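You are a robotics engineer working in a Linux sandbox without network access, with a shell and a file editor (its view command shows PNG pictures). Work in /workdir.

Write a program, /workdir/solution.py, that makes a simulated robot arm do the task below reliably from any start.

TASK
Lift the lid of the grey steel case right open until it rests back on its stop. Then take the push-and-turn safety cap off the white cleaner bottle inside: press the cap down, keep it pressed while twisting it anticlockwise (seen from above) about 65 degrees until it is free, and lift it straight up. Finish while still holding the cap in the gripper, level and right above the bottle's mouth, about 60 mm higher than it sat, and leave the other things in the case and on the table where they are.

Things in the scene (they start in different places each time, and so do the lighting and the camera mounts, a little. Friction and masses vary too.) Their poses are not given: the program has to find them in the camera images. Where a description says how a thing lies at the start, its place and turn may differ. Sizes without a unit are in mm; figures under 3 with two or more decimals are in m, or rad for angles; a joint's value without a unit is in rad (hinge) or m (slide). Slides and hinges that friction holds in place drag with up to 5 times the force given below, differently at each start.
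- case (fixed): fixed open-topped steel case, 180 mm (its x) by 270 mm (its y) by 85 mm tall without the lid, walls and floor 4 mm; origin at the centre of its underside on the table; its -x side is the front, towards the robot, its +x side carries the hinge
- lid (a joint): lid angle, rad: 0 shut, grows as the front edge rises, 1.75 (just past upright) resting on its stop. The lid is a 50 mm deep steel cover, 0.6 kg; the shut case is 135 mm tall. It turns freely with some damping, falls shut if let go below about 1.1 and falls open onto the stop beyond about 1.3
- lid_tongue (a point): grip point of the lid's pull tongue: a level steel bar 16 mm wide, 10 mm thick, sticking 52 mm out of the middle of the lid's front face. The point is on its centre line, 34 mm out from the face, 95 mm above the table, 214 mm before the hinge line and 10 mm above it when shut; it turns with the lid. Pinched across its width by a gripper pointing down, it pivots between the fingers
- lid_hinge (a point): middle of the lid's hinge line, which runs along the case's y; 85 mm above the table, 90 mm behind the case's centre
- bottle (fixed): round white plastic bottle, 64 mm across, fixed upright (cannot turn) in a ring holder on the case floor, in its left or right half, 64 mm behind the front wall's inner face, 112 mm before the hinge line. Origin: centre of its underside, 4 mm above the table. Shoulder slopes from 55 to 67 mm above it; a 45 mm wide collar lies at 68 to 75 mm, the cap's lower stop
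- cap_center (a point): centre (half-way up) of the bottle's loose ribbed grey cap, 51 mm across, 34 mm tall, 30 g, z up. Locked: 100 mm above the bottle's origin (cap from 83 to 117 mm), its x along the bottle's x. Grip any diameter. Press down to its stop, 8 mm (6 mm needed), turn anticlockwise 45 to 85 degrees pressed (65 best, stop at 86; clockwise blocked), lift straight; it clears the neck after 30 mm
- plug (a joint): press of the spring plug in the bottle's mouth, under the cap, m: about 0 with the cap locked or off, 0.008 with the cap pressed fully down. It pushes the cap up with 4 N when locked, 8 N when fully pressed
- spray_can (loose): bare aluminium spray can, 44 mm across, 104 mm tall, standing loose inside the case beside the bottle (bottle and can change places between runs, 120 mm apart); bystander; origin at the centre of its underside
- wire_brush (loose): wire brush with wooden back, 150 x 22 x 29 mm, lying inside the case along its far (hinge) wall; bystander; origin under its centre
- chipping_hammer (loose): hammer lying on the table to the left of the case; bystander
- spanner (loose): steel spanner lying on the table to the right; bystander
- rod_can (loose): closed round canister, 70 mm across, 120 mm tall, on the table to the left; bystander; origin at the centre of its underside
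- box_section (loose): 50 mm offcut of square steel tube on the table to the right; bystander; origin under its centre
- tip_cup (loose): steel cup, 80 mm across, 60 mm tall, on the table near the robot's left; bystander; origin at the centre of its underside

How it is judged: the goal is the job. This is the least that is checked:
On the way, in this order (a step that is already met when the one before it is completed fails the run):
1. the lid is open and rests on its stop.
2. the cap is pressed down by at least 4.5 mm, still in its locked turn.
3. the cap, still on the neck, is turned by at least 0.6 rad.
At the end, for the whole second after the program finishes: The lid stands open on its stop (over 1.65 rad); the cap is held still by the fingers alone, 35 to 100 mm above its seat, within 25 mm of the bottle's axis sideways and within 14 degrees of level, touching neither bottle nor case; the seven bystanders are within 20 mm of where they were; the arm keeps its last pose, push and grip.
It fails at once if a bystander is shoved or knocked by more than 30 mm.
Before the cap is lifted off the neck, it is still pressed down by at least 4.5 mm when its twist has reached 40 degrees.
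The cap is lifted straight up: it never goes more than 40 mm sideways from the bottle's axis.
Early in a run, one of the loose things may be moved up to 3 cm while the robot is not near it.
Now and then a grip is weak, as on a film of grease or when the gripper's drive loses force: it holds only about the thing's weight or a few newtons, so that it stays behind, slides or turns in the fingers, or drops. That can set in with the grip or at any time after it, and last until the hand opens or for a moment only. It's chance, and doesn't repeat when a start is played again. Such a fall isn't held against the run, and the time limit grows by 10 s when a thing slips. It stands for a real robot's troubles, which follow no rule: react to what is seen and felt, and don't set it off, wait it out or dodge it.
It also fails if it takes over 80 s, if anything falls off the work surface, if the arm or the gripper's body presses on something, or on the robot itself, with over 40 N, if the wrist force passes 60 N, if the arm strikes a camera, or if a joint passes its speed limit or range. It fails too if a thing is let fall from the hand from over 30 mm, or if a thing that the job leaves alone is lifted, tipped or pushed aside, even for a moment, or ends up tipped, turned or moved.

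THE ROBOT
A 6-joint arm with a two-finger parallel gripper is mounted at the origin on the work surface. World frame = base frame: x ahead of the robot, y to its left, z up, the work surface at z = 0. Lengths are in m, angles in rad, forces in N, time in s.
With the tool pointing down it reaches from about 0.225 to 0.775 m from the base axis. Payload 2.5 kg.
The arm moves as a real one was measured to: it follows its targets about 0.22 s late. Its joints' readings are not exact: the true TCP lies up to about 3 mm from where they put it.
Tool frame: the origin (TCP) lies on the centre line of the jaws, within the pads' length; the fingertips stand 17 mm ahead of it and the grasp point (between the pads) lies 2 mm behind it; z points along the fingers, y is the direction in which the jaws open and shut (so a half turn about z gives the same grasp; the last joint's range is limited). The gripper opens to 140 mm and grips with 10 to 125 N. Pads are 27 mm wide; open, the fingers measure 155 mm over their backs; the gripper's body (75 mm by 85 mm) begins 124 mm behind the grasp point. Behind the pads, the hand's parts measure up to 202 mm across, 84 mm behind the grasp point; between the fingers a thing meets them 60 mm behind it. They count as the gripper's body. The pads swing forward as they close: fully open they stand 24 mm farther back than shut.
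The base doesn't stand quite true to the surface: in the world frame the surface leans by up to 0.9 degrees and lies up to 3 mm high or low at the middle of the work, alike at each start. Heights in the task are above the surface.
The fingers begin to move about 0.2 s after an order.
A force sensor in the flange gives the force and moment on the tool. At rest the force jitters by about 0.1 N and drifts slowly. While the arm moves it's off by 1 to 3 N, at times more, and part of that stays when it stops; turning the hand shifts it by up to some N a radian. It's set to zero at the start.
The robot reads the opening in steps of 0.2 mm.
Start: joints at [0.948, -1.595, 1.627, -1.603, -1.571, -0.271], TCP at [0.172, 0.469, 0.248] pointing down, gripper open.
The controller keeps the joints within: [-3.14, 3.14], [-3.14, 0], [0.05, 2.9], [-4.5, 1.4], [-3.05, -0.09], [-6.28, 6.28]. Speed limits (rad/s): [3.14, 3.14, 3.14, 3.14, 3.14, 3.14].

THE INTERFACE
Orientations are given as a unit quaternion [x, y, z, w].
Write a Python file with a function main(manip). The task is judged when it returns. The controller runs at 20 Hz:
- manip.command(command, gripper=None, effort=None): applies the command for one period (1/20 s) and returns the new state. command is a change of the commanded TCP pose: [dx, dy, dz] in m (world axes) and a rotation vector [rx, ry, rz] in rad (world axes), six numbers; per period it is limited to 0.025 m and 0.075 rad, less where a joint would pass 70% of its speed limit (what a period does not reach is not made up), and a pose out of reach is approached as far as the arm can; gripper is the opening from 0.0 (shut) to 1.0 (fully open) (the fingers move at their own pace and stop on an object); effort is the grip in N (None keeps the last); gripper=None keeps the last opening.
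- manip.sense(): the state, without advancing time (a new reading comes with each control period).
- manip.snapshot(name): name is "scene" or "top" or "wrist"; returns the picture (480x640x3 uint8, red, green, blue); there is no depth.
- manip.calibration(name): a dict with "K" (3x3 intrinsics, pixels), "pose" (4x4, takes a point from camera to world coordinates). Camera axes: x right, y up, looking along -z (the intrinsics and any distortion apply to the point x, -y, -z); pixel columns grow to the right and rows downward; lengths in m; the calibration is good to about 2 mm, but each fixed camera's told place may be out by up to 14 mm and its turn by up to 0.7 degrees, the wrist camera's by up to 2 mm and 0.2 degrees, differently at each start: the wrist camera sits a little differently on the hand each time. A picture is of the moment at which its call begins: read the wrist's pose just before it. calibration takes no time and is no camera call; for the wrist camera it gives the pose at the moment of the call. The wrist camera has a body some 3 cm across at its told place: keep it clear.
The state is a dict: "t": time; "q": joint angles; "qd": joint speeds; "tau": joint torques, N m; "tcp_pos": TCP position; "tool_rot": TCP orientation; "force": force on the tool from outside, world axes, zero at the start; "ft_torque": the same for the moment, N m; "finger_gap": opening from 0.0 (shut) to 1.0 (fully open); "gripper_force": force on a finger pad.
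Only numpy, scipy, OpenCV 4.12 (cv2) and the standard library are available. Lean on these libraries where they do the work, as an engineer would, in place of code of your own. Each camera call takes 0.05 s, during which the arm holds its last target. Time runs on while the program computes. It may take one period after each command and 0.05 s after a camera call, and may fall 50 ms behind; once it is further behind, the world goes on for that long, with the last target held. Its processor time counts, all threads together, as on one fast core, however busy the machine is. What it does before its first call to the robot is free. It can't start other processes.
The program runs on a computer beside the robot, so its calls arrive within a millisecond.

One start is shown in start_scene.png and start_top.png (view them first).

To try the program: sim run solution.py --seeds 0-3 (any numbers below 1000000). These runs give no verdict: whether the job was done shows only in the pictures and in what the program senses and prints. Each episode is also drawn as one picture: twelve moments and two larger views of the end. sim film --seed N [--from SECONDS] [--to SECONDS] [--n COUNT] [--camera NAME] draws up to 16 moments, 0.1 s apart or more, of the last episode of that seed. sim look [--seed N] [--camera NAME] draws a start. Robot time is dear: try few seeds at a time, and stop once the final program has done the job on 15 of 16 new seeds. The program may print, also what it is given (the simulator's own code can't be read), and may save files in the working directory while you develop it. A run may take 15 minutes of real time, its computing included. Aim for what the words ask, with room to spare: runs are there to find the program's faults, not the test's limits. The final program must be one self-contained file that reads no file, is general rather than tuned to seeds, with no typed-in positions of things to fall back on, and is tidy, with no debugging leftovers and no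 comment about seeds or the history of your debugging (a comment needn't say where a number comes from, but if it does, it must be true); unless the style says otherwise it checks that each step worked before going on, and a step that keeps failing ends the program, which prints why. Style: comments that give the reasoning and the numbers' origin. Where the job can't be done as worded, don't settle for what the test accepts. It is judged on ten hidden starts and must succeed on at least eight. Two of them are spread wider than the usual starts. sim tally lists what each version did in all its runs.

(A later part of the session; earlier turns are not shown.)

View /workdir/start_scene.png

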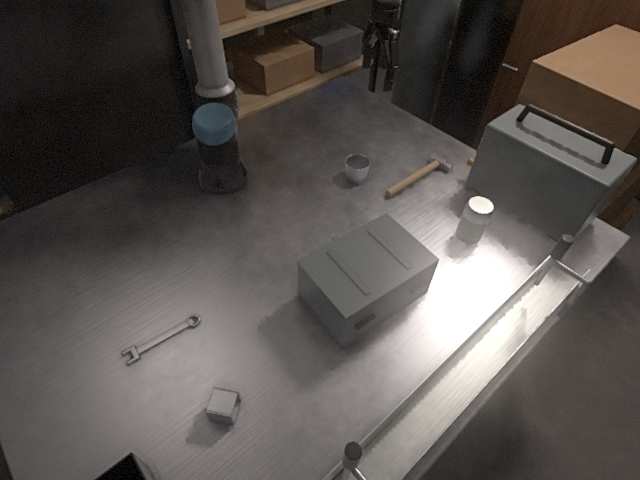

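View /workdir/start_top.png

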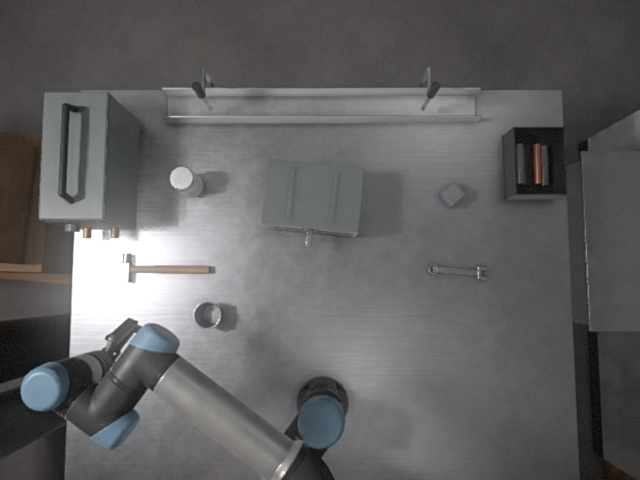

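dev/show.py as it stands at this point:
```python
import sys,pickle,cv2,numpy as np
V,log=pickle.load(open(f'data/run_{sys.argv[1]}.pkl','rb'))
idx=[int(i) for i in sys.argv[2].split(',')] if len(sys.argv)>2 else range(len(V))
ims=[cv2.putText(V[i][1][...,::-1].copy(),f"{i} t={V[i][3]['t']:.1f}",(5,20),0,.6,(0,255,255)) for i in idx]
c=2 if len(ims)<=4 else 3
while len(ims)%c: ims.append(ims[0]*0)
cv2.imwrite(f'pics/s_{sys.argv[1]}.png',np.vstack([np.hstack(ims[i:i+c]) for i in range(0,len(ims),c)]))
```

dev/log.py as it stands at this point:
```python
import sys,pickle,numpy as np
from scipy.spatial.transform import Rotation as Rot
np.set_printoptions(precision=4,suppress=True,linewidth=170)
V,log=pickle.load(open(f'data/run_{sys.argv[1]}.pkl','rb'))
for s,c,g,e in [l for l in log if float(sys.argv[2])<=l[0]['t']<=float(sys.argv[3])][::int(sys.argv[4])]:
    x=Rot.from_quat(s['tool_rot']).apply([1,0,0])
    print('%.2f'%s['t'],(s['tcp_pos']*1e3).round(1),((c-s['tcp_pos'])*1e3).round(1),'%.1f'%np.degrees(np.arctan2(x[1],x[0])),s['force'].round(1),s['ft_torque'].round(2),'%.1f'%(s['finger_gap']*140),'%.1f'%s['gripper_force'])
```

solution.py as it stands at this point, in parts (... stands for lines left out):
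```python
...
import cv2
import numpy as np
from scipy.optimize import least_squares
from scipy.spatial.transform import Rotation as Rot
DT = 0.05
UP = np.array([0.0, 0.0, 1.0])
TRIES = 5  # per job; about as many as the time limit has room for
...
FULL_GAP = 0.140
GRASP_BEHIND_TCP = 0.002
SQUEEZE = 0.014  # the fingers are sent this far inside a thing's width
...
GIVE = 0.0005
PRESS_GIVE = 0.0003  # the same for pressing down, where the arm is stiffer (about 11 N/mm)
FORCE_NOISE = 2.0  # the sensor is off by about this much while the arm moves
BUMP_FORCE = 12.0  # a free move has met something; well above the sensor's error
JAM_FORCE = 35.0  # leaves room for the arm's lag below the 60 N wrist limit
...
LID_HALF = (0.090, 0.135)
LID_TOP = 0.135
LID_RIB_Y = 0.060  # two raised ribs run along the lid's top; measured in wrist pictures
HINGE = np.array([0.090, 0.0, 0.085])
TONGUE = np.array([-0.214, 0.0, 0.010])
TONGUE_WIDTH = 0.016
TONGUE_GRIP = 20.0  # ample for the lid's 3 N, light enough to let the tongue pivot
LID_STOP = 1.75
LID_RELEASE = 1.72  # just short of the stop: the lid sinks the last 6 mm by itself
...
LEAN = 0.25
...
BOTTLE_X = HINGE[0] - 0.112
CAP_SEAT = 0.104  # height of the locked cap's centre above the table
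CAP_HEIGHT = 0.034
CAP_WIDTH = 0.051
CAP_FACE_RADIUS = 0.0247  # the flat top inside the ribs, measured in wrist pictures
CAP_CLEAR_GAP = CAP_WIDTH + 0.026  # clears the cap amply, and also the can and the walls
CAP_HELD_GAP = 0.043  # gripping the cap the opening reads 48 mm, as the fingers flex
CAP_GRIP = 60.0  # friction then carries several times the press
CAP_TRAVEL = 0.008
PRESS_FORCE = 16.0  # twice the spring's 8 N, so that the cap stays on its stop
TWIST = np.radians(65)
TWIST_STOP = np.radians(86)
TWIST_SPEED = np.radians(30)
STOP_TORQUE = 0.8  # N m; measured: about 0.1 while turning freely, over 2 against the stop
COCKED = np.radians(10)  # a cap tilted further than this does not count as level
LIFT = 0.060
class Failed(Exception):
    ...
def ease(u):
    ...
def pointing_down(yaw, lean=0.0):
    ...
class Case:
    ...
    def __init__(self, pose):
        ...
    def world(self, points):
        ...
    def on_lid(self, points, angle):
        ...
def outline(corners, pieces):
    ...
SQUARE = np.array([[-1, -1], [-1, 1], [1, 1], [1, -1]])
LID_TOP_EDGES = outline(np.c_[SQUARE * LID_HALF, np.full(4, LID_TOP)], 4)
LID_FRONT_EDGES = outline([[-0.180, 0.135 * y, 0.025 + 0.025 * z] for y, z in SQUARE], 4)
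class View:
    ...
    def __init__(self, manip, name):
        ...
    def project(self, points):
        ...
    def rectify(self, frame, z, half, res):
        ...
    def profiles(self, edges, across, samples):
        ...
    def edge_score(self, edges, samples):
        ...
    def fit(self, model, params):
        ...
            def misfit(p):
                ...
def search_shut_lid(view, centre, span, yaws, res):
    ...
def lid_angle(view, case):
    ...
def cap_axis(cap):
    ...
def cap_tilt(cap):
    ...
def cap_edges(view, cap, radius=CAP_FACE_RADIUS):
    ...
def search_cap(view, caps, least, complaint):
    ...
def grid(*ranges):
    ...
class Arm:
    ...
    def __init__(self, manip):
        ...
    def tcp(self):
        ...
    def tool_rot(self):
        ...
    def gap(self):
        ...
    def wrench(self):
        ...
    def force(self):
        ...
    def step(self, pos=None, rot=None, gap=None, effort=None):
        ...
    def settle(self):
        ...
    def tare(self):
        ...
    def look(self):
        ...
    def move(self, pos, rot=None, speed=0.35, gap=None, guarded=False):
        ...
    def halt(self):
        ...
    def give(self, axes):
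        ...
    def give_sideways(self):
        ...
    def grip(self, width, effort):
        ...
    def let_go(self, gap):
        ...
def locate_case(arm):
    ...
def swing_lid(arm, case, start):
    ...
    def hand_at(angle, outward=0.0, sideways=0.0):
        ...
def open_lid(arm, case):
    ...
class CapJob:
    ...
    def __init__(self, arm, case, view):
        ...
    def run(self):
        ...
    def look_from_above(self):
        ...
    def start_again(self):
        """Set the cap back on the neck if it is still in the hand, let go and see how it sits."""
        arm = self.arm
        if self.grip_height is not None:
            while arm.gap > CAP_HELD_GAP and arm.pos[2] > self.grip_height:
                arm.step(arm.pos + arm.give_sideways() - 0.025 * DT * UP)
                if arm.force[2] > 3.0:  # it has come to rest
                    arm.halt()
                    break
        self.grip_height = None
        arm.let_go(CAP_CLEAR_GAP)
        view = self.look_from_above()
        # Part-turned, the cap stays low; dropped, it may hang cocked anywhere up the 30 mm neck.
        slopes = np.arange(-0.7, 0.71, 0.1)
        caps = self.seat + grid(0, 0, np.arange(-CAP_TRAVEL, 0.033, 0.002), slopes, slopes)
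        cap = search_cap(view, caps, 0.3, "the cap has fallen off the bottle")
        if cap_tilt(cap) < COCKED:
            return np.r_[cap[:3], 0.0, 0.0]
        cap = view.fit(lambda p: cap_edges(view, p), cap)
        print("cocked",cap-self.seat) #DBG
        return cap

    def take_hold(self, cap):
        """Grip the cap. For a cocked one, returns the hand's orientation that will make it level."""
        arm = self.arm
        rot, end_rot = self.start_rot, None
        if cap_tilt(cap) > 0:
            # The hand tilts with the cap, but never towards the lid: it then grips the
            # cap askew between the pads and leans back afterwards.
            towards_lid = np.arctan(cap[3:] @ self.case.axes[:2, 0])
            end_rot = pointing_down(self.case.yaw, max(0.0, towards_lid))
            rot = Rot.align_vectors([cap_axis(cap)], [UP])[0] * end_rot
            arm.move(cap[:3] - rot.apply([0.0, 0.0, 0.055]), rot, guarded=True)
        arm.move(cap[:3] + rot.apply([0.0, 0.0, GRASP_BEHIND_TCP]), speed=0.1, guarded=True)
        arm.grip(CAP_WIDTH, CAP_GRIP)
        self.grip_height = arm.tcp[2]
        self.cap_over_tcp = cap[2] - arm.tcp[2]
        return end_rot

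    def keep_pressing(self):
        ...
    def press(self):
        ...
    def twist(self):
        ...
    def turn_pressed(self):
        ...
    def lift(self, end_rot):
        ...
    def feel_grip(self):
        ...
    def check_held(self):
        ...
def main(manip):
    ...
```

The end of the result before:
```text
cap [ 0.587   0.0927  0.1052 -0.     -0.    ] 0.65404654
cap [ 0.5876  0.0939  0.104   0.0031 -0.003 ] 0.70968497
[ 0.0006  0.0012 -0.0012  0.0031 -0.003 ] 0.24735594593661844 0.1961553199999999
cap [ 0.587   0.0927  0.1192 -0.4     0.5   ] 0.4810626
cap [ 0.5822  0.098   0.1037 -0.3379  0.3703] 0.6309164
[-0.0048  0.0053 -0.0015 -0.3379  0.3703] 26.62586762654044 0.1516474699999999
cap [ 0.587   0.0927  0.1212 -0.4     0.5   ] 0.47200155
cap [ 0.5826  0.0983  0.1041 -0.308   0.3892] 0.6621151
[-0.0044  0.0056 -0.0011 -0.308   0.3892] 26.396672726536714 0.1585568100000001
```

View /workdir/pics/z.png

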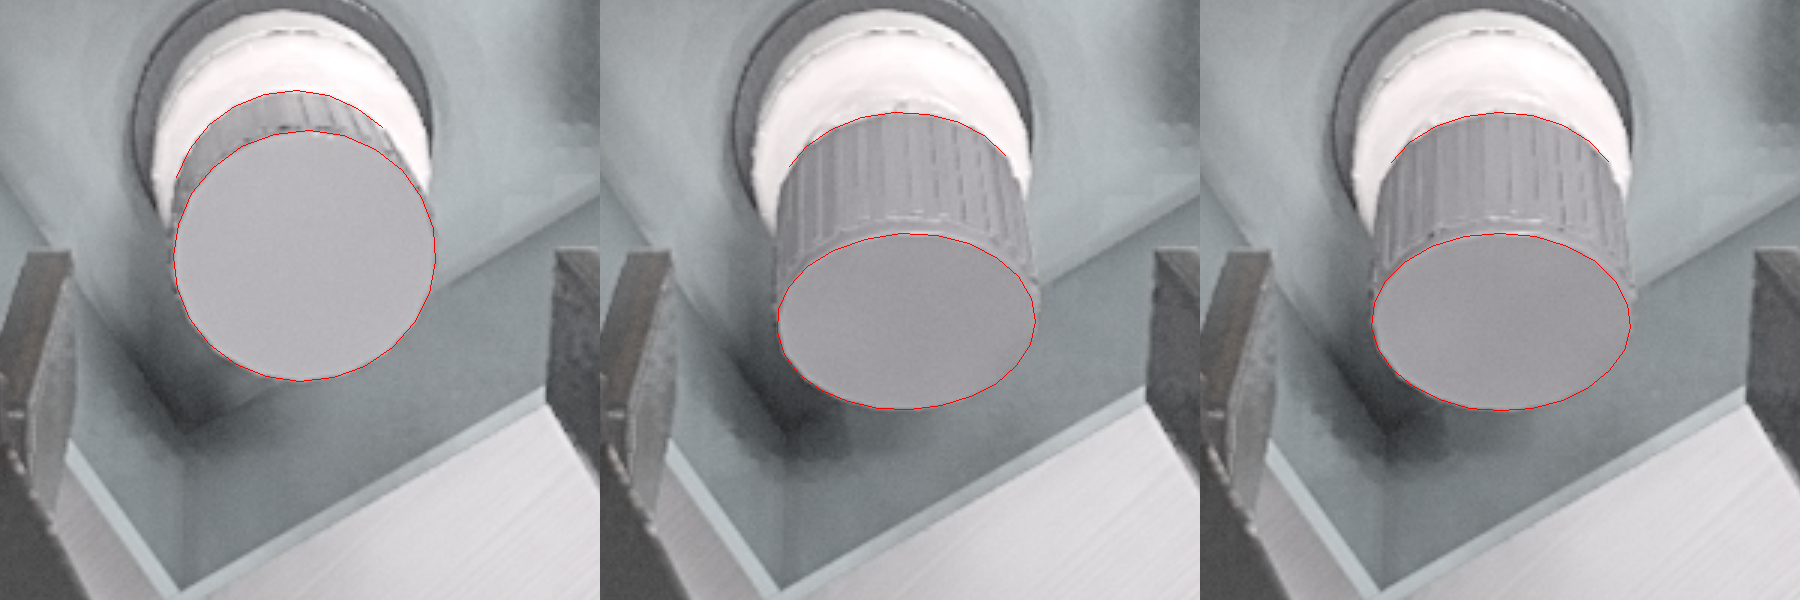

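```bash
cd /workdir; python3 - <<'E'
s=open('solution.py').read()
def rep(a,b):
    global s
    assert s.count(a)==1,a
    s=s.replace(a,b)
a=s.index('        # Part-turned, the cap stays low');b=s.index('    def take_hold')
s=s[:a]+'''        # Part-turned, the cap stays low. Free, it may rest anywhere up the 30 mm neck, and
        # may have rocked over about the middle of its lower edge (seen: by 26 degrees).
        slopes = np.arange(-0.7, 0.71, 0.1) if self.turned > np.radians(35) else 0.0
        caps = self.seat + grid(0, 0, np.arange(-CAP_TRAVEL, 0.033, 0.002), slopes, slopes)
        caps[:, :2] += CAP_HEIGHT / 2 * cap_axis(caps)[:, :2]
        rough = search_cap(view, caps, 0.3, "the cap has fallen off the bottle")
        cap = view.fit(lambda p: cap_edges(view, p), rough)
        print("again",cap-self.seat) #DBG
        if np.size(slopes) > 1 and cap_tilt(cap) > COCKED / 2:
            return cap
        return np.r_[cap[:3], 0.0, 0.0]

'''+s[b:]
open('solution.py','w').write(s)
E
mk(){ (cat solution.py dev/rec.py; echo "FAULTS=$1"; cat dev/inj.py) > dev/t.py; }
mk "[('twist',1,.8,52,.3),('lift',1,2.4,56,.4)]"; sim run dev/t.py --seeds 16
mk "[('twist',1,1.7,51,99),('lift',1,2.0,52,.1)]"; sim run dev/t.py --seeds 17
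```

```text
seed 16: ran (46.47 s, 0.17 s of it while the program computed)
  peaks (forces smoothed over 0.04 s; joint_speed as a share of its limit): {'wrist_N': 16.56, 'joint_speed': 0.4}
  printed:
    case [ 0.543  -0.1137  0.0027 -0.0679] 0.7578598 [0.008  0.0145 0.0027 0.0019]
      > swing_lid 3.5
    swing [0.0077 0.0009] [ 1.3493 -2.3524  3.2349]
    lid 1.7400000000000007 0.20859218 0.69926
    cap [ 0.5169 -0.1741  0.1067  0.      0.    ] 0.69535327
    cap [ 0.5169 -0.1721  0.1067  0.      0.    ] 0.5013826
    fit [ 0.5178 -0.172   0.1067  0.      0.    ]
      > press 20.2
    press 0.007919753166457946 [-4.3121  1.7566 14.2747]
      > twist 21.9
      ! fault ('twist', 1, 0.8, 52, 0.3) 22.75
    Cap: the cap slid in the fingers while being turned.
      > start_again 23.1
    cap [ 0.5178 -0.172   0.0987  0.      0.    ] 0.4277125
    again [ 0.0014  0.0009 -0.0045 -0.0002  0.0058]
      > press 28.2
    press 0.002989156222206593 [-4.0231  0.0729 14.2764]
      > twist 29.6
      > lift 31.4
      ! fault ('lift', 1, 2.4, 56, 0.4) 33.85
    Cap: the grip lost its force.
      > start_again 34.3
    cap [ 0.5117 -0.1674  0.1127 -0.4     0.3   ] 0.3817802
    again [-0.0073  0.0049  0.0009 -0.4352  0.3149]
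      > lift 41.3
    cap [ 0.5178 -0.172   0.1647 -0.0599  0.0041] 0.35128286
    drop 0.0 0.057975122401202506
    The lid is open and the cap is held above the bottle.
    data/run_50515.pkl
seed 16 drawn, picture: /workdir/pics/film_10_16.png
1 run
seed 17: ran (45.12 s, 0.22 s of it while the program computed)
  peaks (forces smoothed over 0.04 s; joint_speed as a share of its limit): {'wrist_N': 17.03, 'joint_speed': 0.31}
  printed:
    case [ 0.597  -0.0127  0.0024 -0.0584] 0.726953 [ 0.0201 -0.0108  0.0024  0.0114]
      > swing_lid 3.1
    swing [0.0071 0.001 ] [-0.4618 -0.804   3.6099]
    lid 1.7400000000000007 0.17901206 0.5101028
    cap [0.5766 0.0486 0.1064 0.     0.    ] 0.738318
    cap [0.5796 0.0486 0.1064 0.     0.    ] 0.7553166
    fit [0.58   0.048  0.1064 0.     0.    ]
      > press 19.9
    press 0.007879098281017655 [-4.3259 -0.6029 14.2127]
      > twist 21.6
      ! fault ('twist', 1, 1.7, 51, 99) 23.35
    Cap: the cap slid in the fingers while being turned.
      > start_again 23.6
    cap [ 0.58    0.048   0.1024 -0.     -0.    ] 0.7423177
    again [ 0.0009 -0.     -0.0001  0.0095  0.0091]
      > press 29.6
    press 0.008839899015422398 [-4.5786 -0.8668 14.3594]
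      > twist 32.7
      > lift 33.6
      ! fault ('lift', 1, 2.0, 52, 0.1) 35.62
    Cap: the grip lost its force.
      > start_again 35.8
    cap [ 0.58    0.048   0.1084 -0.     -0.    ] 0.69627976
    again [-0.0011  0.0014  0.0001 -0.0032  0.0151]
      > lift 41.0
    cap [ 0.5789  0.0494  0.1625 -0.0486  0.0351] 0.5234066
    drop 0.0 0.056094635896414974
    The lid is open and the cap is held above the bottle.
    data/run_71040.pkl
seed 17 drawn, picture: /workdir/pics/film_11_17.png
1 run
```

View /workdir/pics/film_10_16.png

```bash
cd /workdir; python3 dev/show.py 50515 2,3,4,5,6,7; python3 dev/log.py 71040 29.4 33.8 3;  python3 dev/log.py 50515 5 13 5
```

View /workdir/pics/s_50515.png

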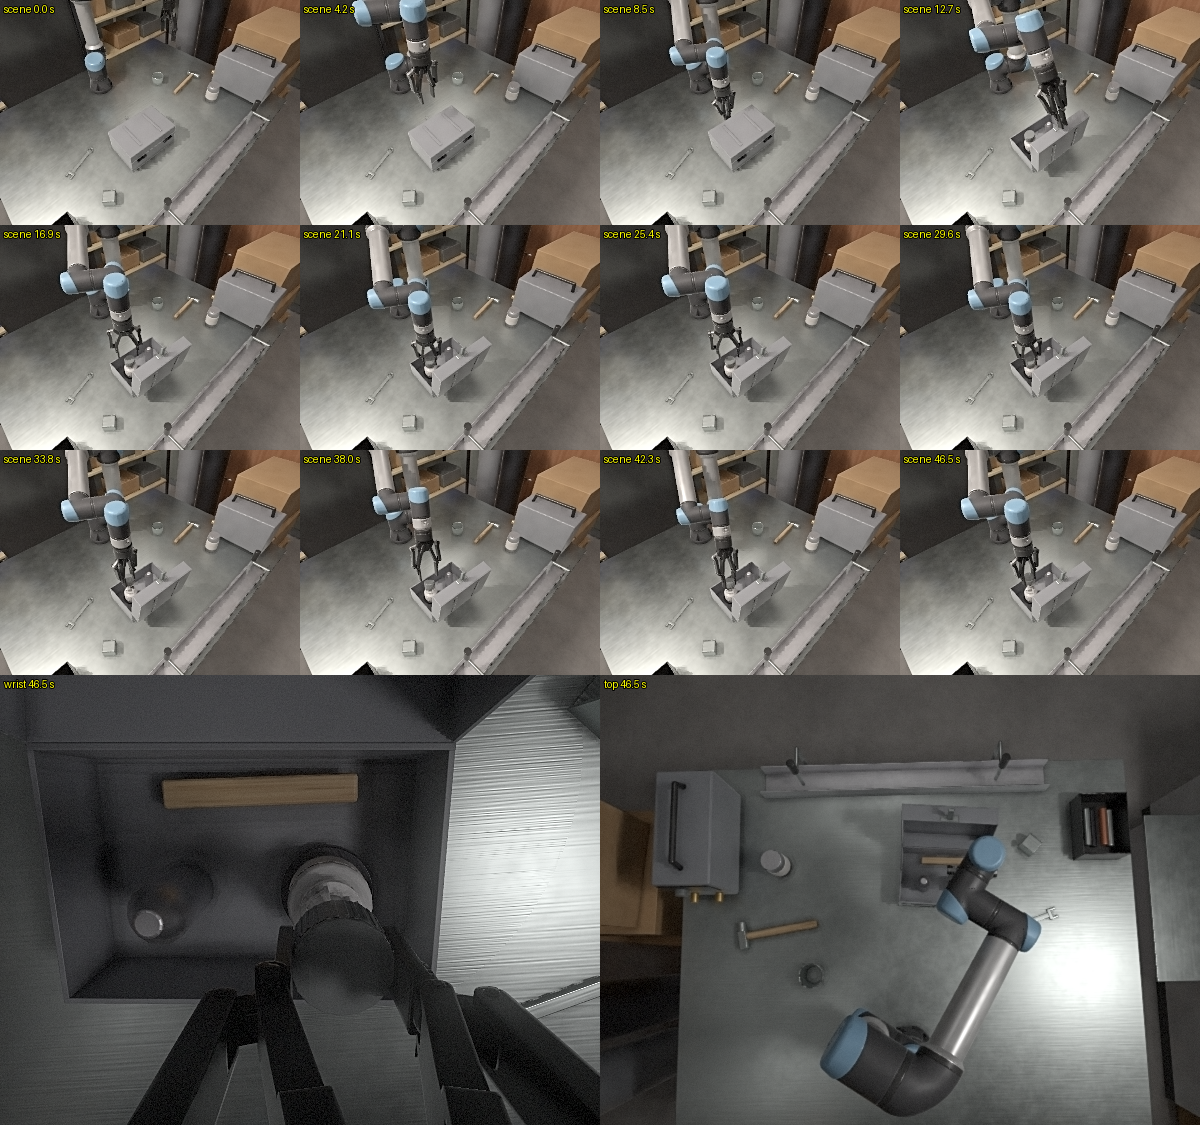

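```text
29.42 [581.   47.9 104.5] [-0.   0.1 -0.2] -35.8 [ 2.2 -3.3  3.8] [-0.06  0.68  0.16] 48.0 59.2
29.57 [581.   47.9 104.5] [-0.   0.1 -0.2] -35.9 [ 2.1 -3.1  3.7] [-0.07  0.69  0.16] 48.0 59.2
29.72 [581.   47.9 104.5] [-0.   0.1 -1. ] -35.9 [ 2.1 -3.2  4.3] [-0.07  0.75  0.17] 48.0 59.2
29.87 [581.   47.9 104. ] [-0.   0.1 -1.1] -35.8 [ 1.7 -3.4  5.3] [-0.08  0.81  0.16] 48.0 59.3
30.02 [581.   47.9 103.4] [-0.   0.1 -1.1] -35.9 [ 1.6 -3.7  5.2] [-0.09  0.83  0.17] 48.0 59.3
30.17 [581.   47.9 102.9] [-0.1  0.1 -1.1] -35.9 [ 1.3 -3.4  5.5] [-0.11  0.85  0.16] 48.0 59.3
30.32 [581.   47.9 102.4] [-0.1  0.1 -1.1] -35.9 [ 1.5 -3.3  5.8] [-0.11  0.87  0.16] 48.0 59.3
30.47 [581.   47.9 101.9] [-0.1  0.1 -1.1] -35.9 [ 0.9 -3.3  6.2] [-0.13  0.87  0.16] 48.0 59.3
30.62 [581.   47.9 101.4] [-0.1  0.1 -1.1] -35.9 [ 1.7 -3.1  6.6] [-0.14  0.87  0.15] 48.0 59.4
30.77 [581.   47.9 100.9] [-0.1  0.1 -1.1] -35.9 [ 1.6 -3.5  6.1] [-0.15  0.85  0.16] 48.0 59.4
30.92 [581.   47.9 100.5] [-0.1  0.1 -1.1] -35.9 [ 1.5 -3.6  6.3] [-0.14  0.88  0.17] 48.0 59.4
31.07 [581.   47.9 100. ] [-0.1  0.1 -1.1] -35.9 [ 1.8 -3.9  6.2] [-0.14  0.9   0.18] 48.0 59.4
31.22 [581.   47.9  99.6] [-0.1  0.1 -1.1] -35.9 [ 1.2 -3.6  6.3] [-0.15  0.92  0.16] 48.0 59.4
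31.37 [581.   47.9  99.1] [-0.2  0.2 -1.1] -35.9 [ 0.8 -3.7  6.9] [-0.15  0.93  0.16] 48.0 59.5
31.52 [581.   47.8  98.7] [-0.2  0.2 -1.1] -35.9 [ 1.1 -3.7  7.4] [-0.18  0.91  0.15] 48.0 59.5
31.67 [581.   47.8  98.2] [-0.2  0.2 -1.1] -35.9 [ 1.2 -3.6  7.1] [-0.18  0.87  0.16] 48.0 59.5
31.82 [581.   47.8  97.8] [-0.2  0.2 -1.2] -35.9 [ 1.2 -3.8  7.4] [-0.18  0.83  0.17] 48.0 59.6
31.97 [581.   47.8  97.4] [-0.3  0.2 -1.2] -35.9 [ 1.1 -4.1  7.9] [-0.2   0.82  0.17] 48.0 59.6
32.12 [581.   47.8  97. ] [-0.3  0.2 -1.2] -35.9 [ 1.3 -4.1  7.8] [-0.2   0.79  0.17] 48.0 59.6
32.27 [581.   47.8  96.6] [-0.3  0.2 -1.2] -35.9 [ 1.6 -4.   8.2] [-0.22  0.8   0.16] 48.0 59.7
32.42 [581.   47.8  96.2] [-0.3  0.2 -1.2] -35.9 [ 1.6 -4.1  8.4] [-0.22  0.81  0.17] 48.0 59.7
32.57 [581.   47.8  95.8] [-0.3  0.2 -1.2] -35.9 [ 1.5 -4.1  8.8] [-0.23  0.81  0.18] 48.0 59.7
32.72 [581.   47.8  95.7] [-0.4  0.2 -1.3] -35.9 [-0.5 -3.9 13.9] [-0.2   1.58  0.15] 48.0 60.2
32.87 [581.   47.8  95.6] [-0.6  0.2 -1.3] -35.8 [-1.7 -3.8 17. ] [-0.12  2.04  0.1 ] 48.0 60.4
33.02 [581.1  47.8  95.6] [-0.8  0.2 -1.3] -33.9 [-0.3 -3.8 17.2] [-0.21  1.65  0.08] 48.0 60.5
33.17 [581.   47.8  95.6] [-0.9  0.2 -1.3] -30.5 [ 0.6 -2.9 16.8] [-0.19  1.37  0.09] 48.0 60.4
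33.32 [580.9  47.8  95.6] [-0.8  0.2 -1.3] -26.5 [ 0.5 -2.9 17.2] [-0.18  1.2   0.08] 48.0 60.4
33.47 [580.9  47.8  95.7] [-0.8  0.2 -1.4] -22.9 [ 1.5 -2.3 17.1] [-0.09  0.99  0.1 ] 48.0 60.4
33.62 [580.9  47.8  95.7] [-0.8  0.2 -1.4] -21.3 [ 1.9 -1.6 16.3] [-0.04  0.85  0.1 ] 48.0 60.4
33.77 [580.9  47.8  95.7] [-0.8  0.2  0.1] -20.8 [ 2.3 -2.3 14.8] [-0.04  0.62  0.11] 48.0 60.3
5.00 [ 419.8 -105.5  152.5] [ -0.5   0.2 -21.8] -3.9 [-5.   2.4  0.1] [ 0.11  0.22 -0.16] 44.0 0.0
5.25 [ 419.6 -105.5  126.5] [ -0.3   0.2 -22. ] -3.9 [-4.8  2.9  0.6] [ 0.12  0.21 -0.16] 44.0 0.0
5.50 [ 419.4 -105.4  104. ] [-0.1  0.  -8.3] -3.9 [-4.7  2.6 -0.8] [ 0.12  0.19 -0.15] 44.0 0.0
5.75 [ 419.3 -105.3   96.8] [ 0. -0. -1.] -3.9 [-4.8  3.1  0.3] [ 0.12  0.21 -0.15] 44.0 0.0
6.00 [ 419.3 -105.3   95.8] [ 0.   0.  -0.1] -3.9 [-4.7  3.6  0.1] [ 0.12  0.2  -0.16] 44.0 0.0
6.25 [ 419.3 -105.3   95.7] [ 0.  0. -0.] -3.9 [-4.8  2.9  0.2] [ 0.13  0.2  -0.16] 44.0 0.0
6.50 [ 419.3 -105.3   95.7] [-0.  0. -0.] -3.9 [-4.6  3.1 -0.1] [ 0.13  0.2  -0.16] 42.0 0.0
6.75 [ 419.3 -105.3   95.7] [-0. -0. -0.] -3.9 [-4.7  3.2  0. ] [ 0.14  0.21 -0.15] 32.1 0.0
7.00 [ 419.3 -105.3   95.7] [-0.  0. -0.] -3.9 [-4.7  3.   0.1] [ 0.14  0.2  -0.17] 22.0 0.0
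7.25 [ 419.3 -106.    95.9] [ 0.   0.5 -0.1] -3.9 [-5.5 -2.1 -0.2] [-1.52  0.45 -0.12] 15.2 19.8
7.50 [ 419.3 -106.    95.9] [ 0.   0.2 -0.1] -3.9 [-5.9  0.   1.1] [-0.89  0.6  -0.12] 15.2 20.0
7.75 [ 419.3 -106.1   95.9] [ 0.   0.2 -0.1] -3.9 [-6.2  1.6  2.2] [-0.37  0.72 -0.14] 15.2 20.1
8.00 [ 419.3 -106.1   95.9] [0.1 0.2 0.9] -3.9 [-5.2  1.3 -0.1] [-0.41  0.37 -0.14] 15.2 19.9
8.25 [ 419.3 -106.    97.8] [0.4 0.1 5.3] -3.9 [-2.5  0.7 -4.6] [-0.62 -0.23 -0.15] 15.2 19.5
8.50 [ 419.8 -106.   104.8] [ 1.2 -0.   9.7] -3.9 [-3.9  1.9 -5.5] [-0.37  0.08 -0.18] 15.2 19.5
8.75 [ 421.2 -106.   116.6] [ 2.6 -0.2 13.5] -3.9 [-4.4  2.5 -5.1] [-0.04  0.6  -0.19] 15.2 19.5
9.00 [ 424.1 -106.1  132.4] [ 4.7 -0.5 16.7] -3.9 [-6.7  4.6 -4.6] [ 0.43  1.35 -0.22] 15.2 19.6
9.25 [ 429.3 -106.3  151.5] [ 7.3 -0.8 19. ] -3.9 [-9.9  5.4 -4.4] [ 1.    2.25 -0.24] 15.2 19.8
9.50 [ 437.6 -106.6  173. ] [10.2 -1.1 20.4] -3.9 [-12.1   7.6  -2.7] [ 1.66  2.9  -0.26] 15.2 20.1
9.75 [ 449.3 -107.2  195.7] [13.3 -1.2 20.6] -3.9 [-11.4   8.6  -1.9] [ 1.95  3.07 -0.24] 15.2 20.4
10.00 [ 464.6 -108.1  218.4] [16.4 -1.3 19.6] -3.9 [-12.5   8.8  -1. ] [ 1.88  3.28 -0.25] 15.2 20.8
10.25 [ 483.6 -109.1  240. ] [19.1 -1.4 17.5] -3.9 [-12.7   7.2   0.5] [ 1.6   3.37 -0.23] 15.2 21.3
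10.50 [ 505.7 -110.5  259.4] [21.1 -1.4 14.7] -3.9 [-12.7   7.1   3.7] [ 1.34  3.23 -0.22] 15.2 21.7
10.75 [ 530.  -112.1  275.8] [22.2 -1.5 11.4] -3.9 [-11.3   6.5   4.4] [ 1.06  2.82 -0.19] 15.2 22.2
11.00 [ 555.6 -113.8  288.6] [22.3 -1.4  7.9] -3.9 [-10.2   6.3   5.4] [ 0.86  2.4  -0.2 ] 15.2 22.6
11.25 [ 581.1 -115.5  297.7] [21.4 -1.3  4.5] -3.9 [-9.7  5.3  7.1] [ 0.51  1.97 -0.23] 15.2 22.8
11.50 [ 605.5 -117.2  303.3] [19.5 -1.1  1.6] -3.9 [-7.8  4.4  7. ] [ 0.24  1.47 -0.26] 15.2 23.1
11.75 [ 627.7 -118.8  306. ] [16.7 -0.8 -0.5] -3.9 [-6.   3.   8.1] [-0.03  0.97 -0.28] 15.2 23.2
12.00 [ 646.5 -120.2  306.6] [13.3 -0.5 -1.7] -3.9 [-5.7  2.8  7.5] [-0.29  0.66 -0.36] 15.2 23.2
12.25 [ 661.3 -121.2  306. ] [ 9.3 -0.2 -2. ] -3.9 [-4.3  2.   7.1] [-0.5   0.45 -0.41] 15.2 23.2
12.50 [ 671.2 -122.   305.1] [ 4.7  0.1 -1.5] -3.9 [-3.6  0.9  5.7] [-0.61  0.34 -0.45] 15.2 23.3
12.75 [ 675.7 -122.3  304.6] [ 0.7  0.4 -0.9] -3.9 [-3.3  0.5  3.5] [-0.67  0.49 -0.47] 15.2 23.1
13.00 [ 676.5 -122.3  304.4] [-0.1  0.5 -0.8] -3.9 [-3.5  0.6  3.1] [-0.66  0.57 -0.46] 15.2 23.1
```

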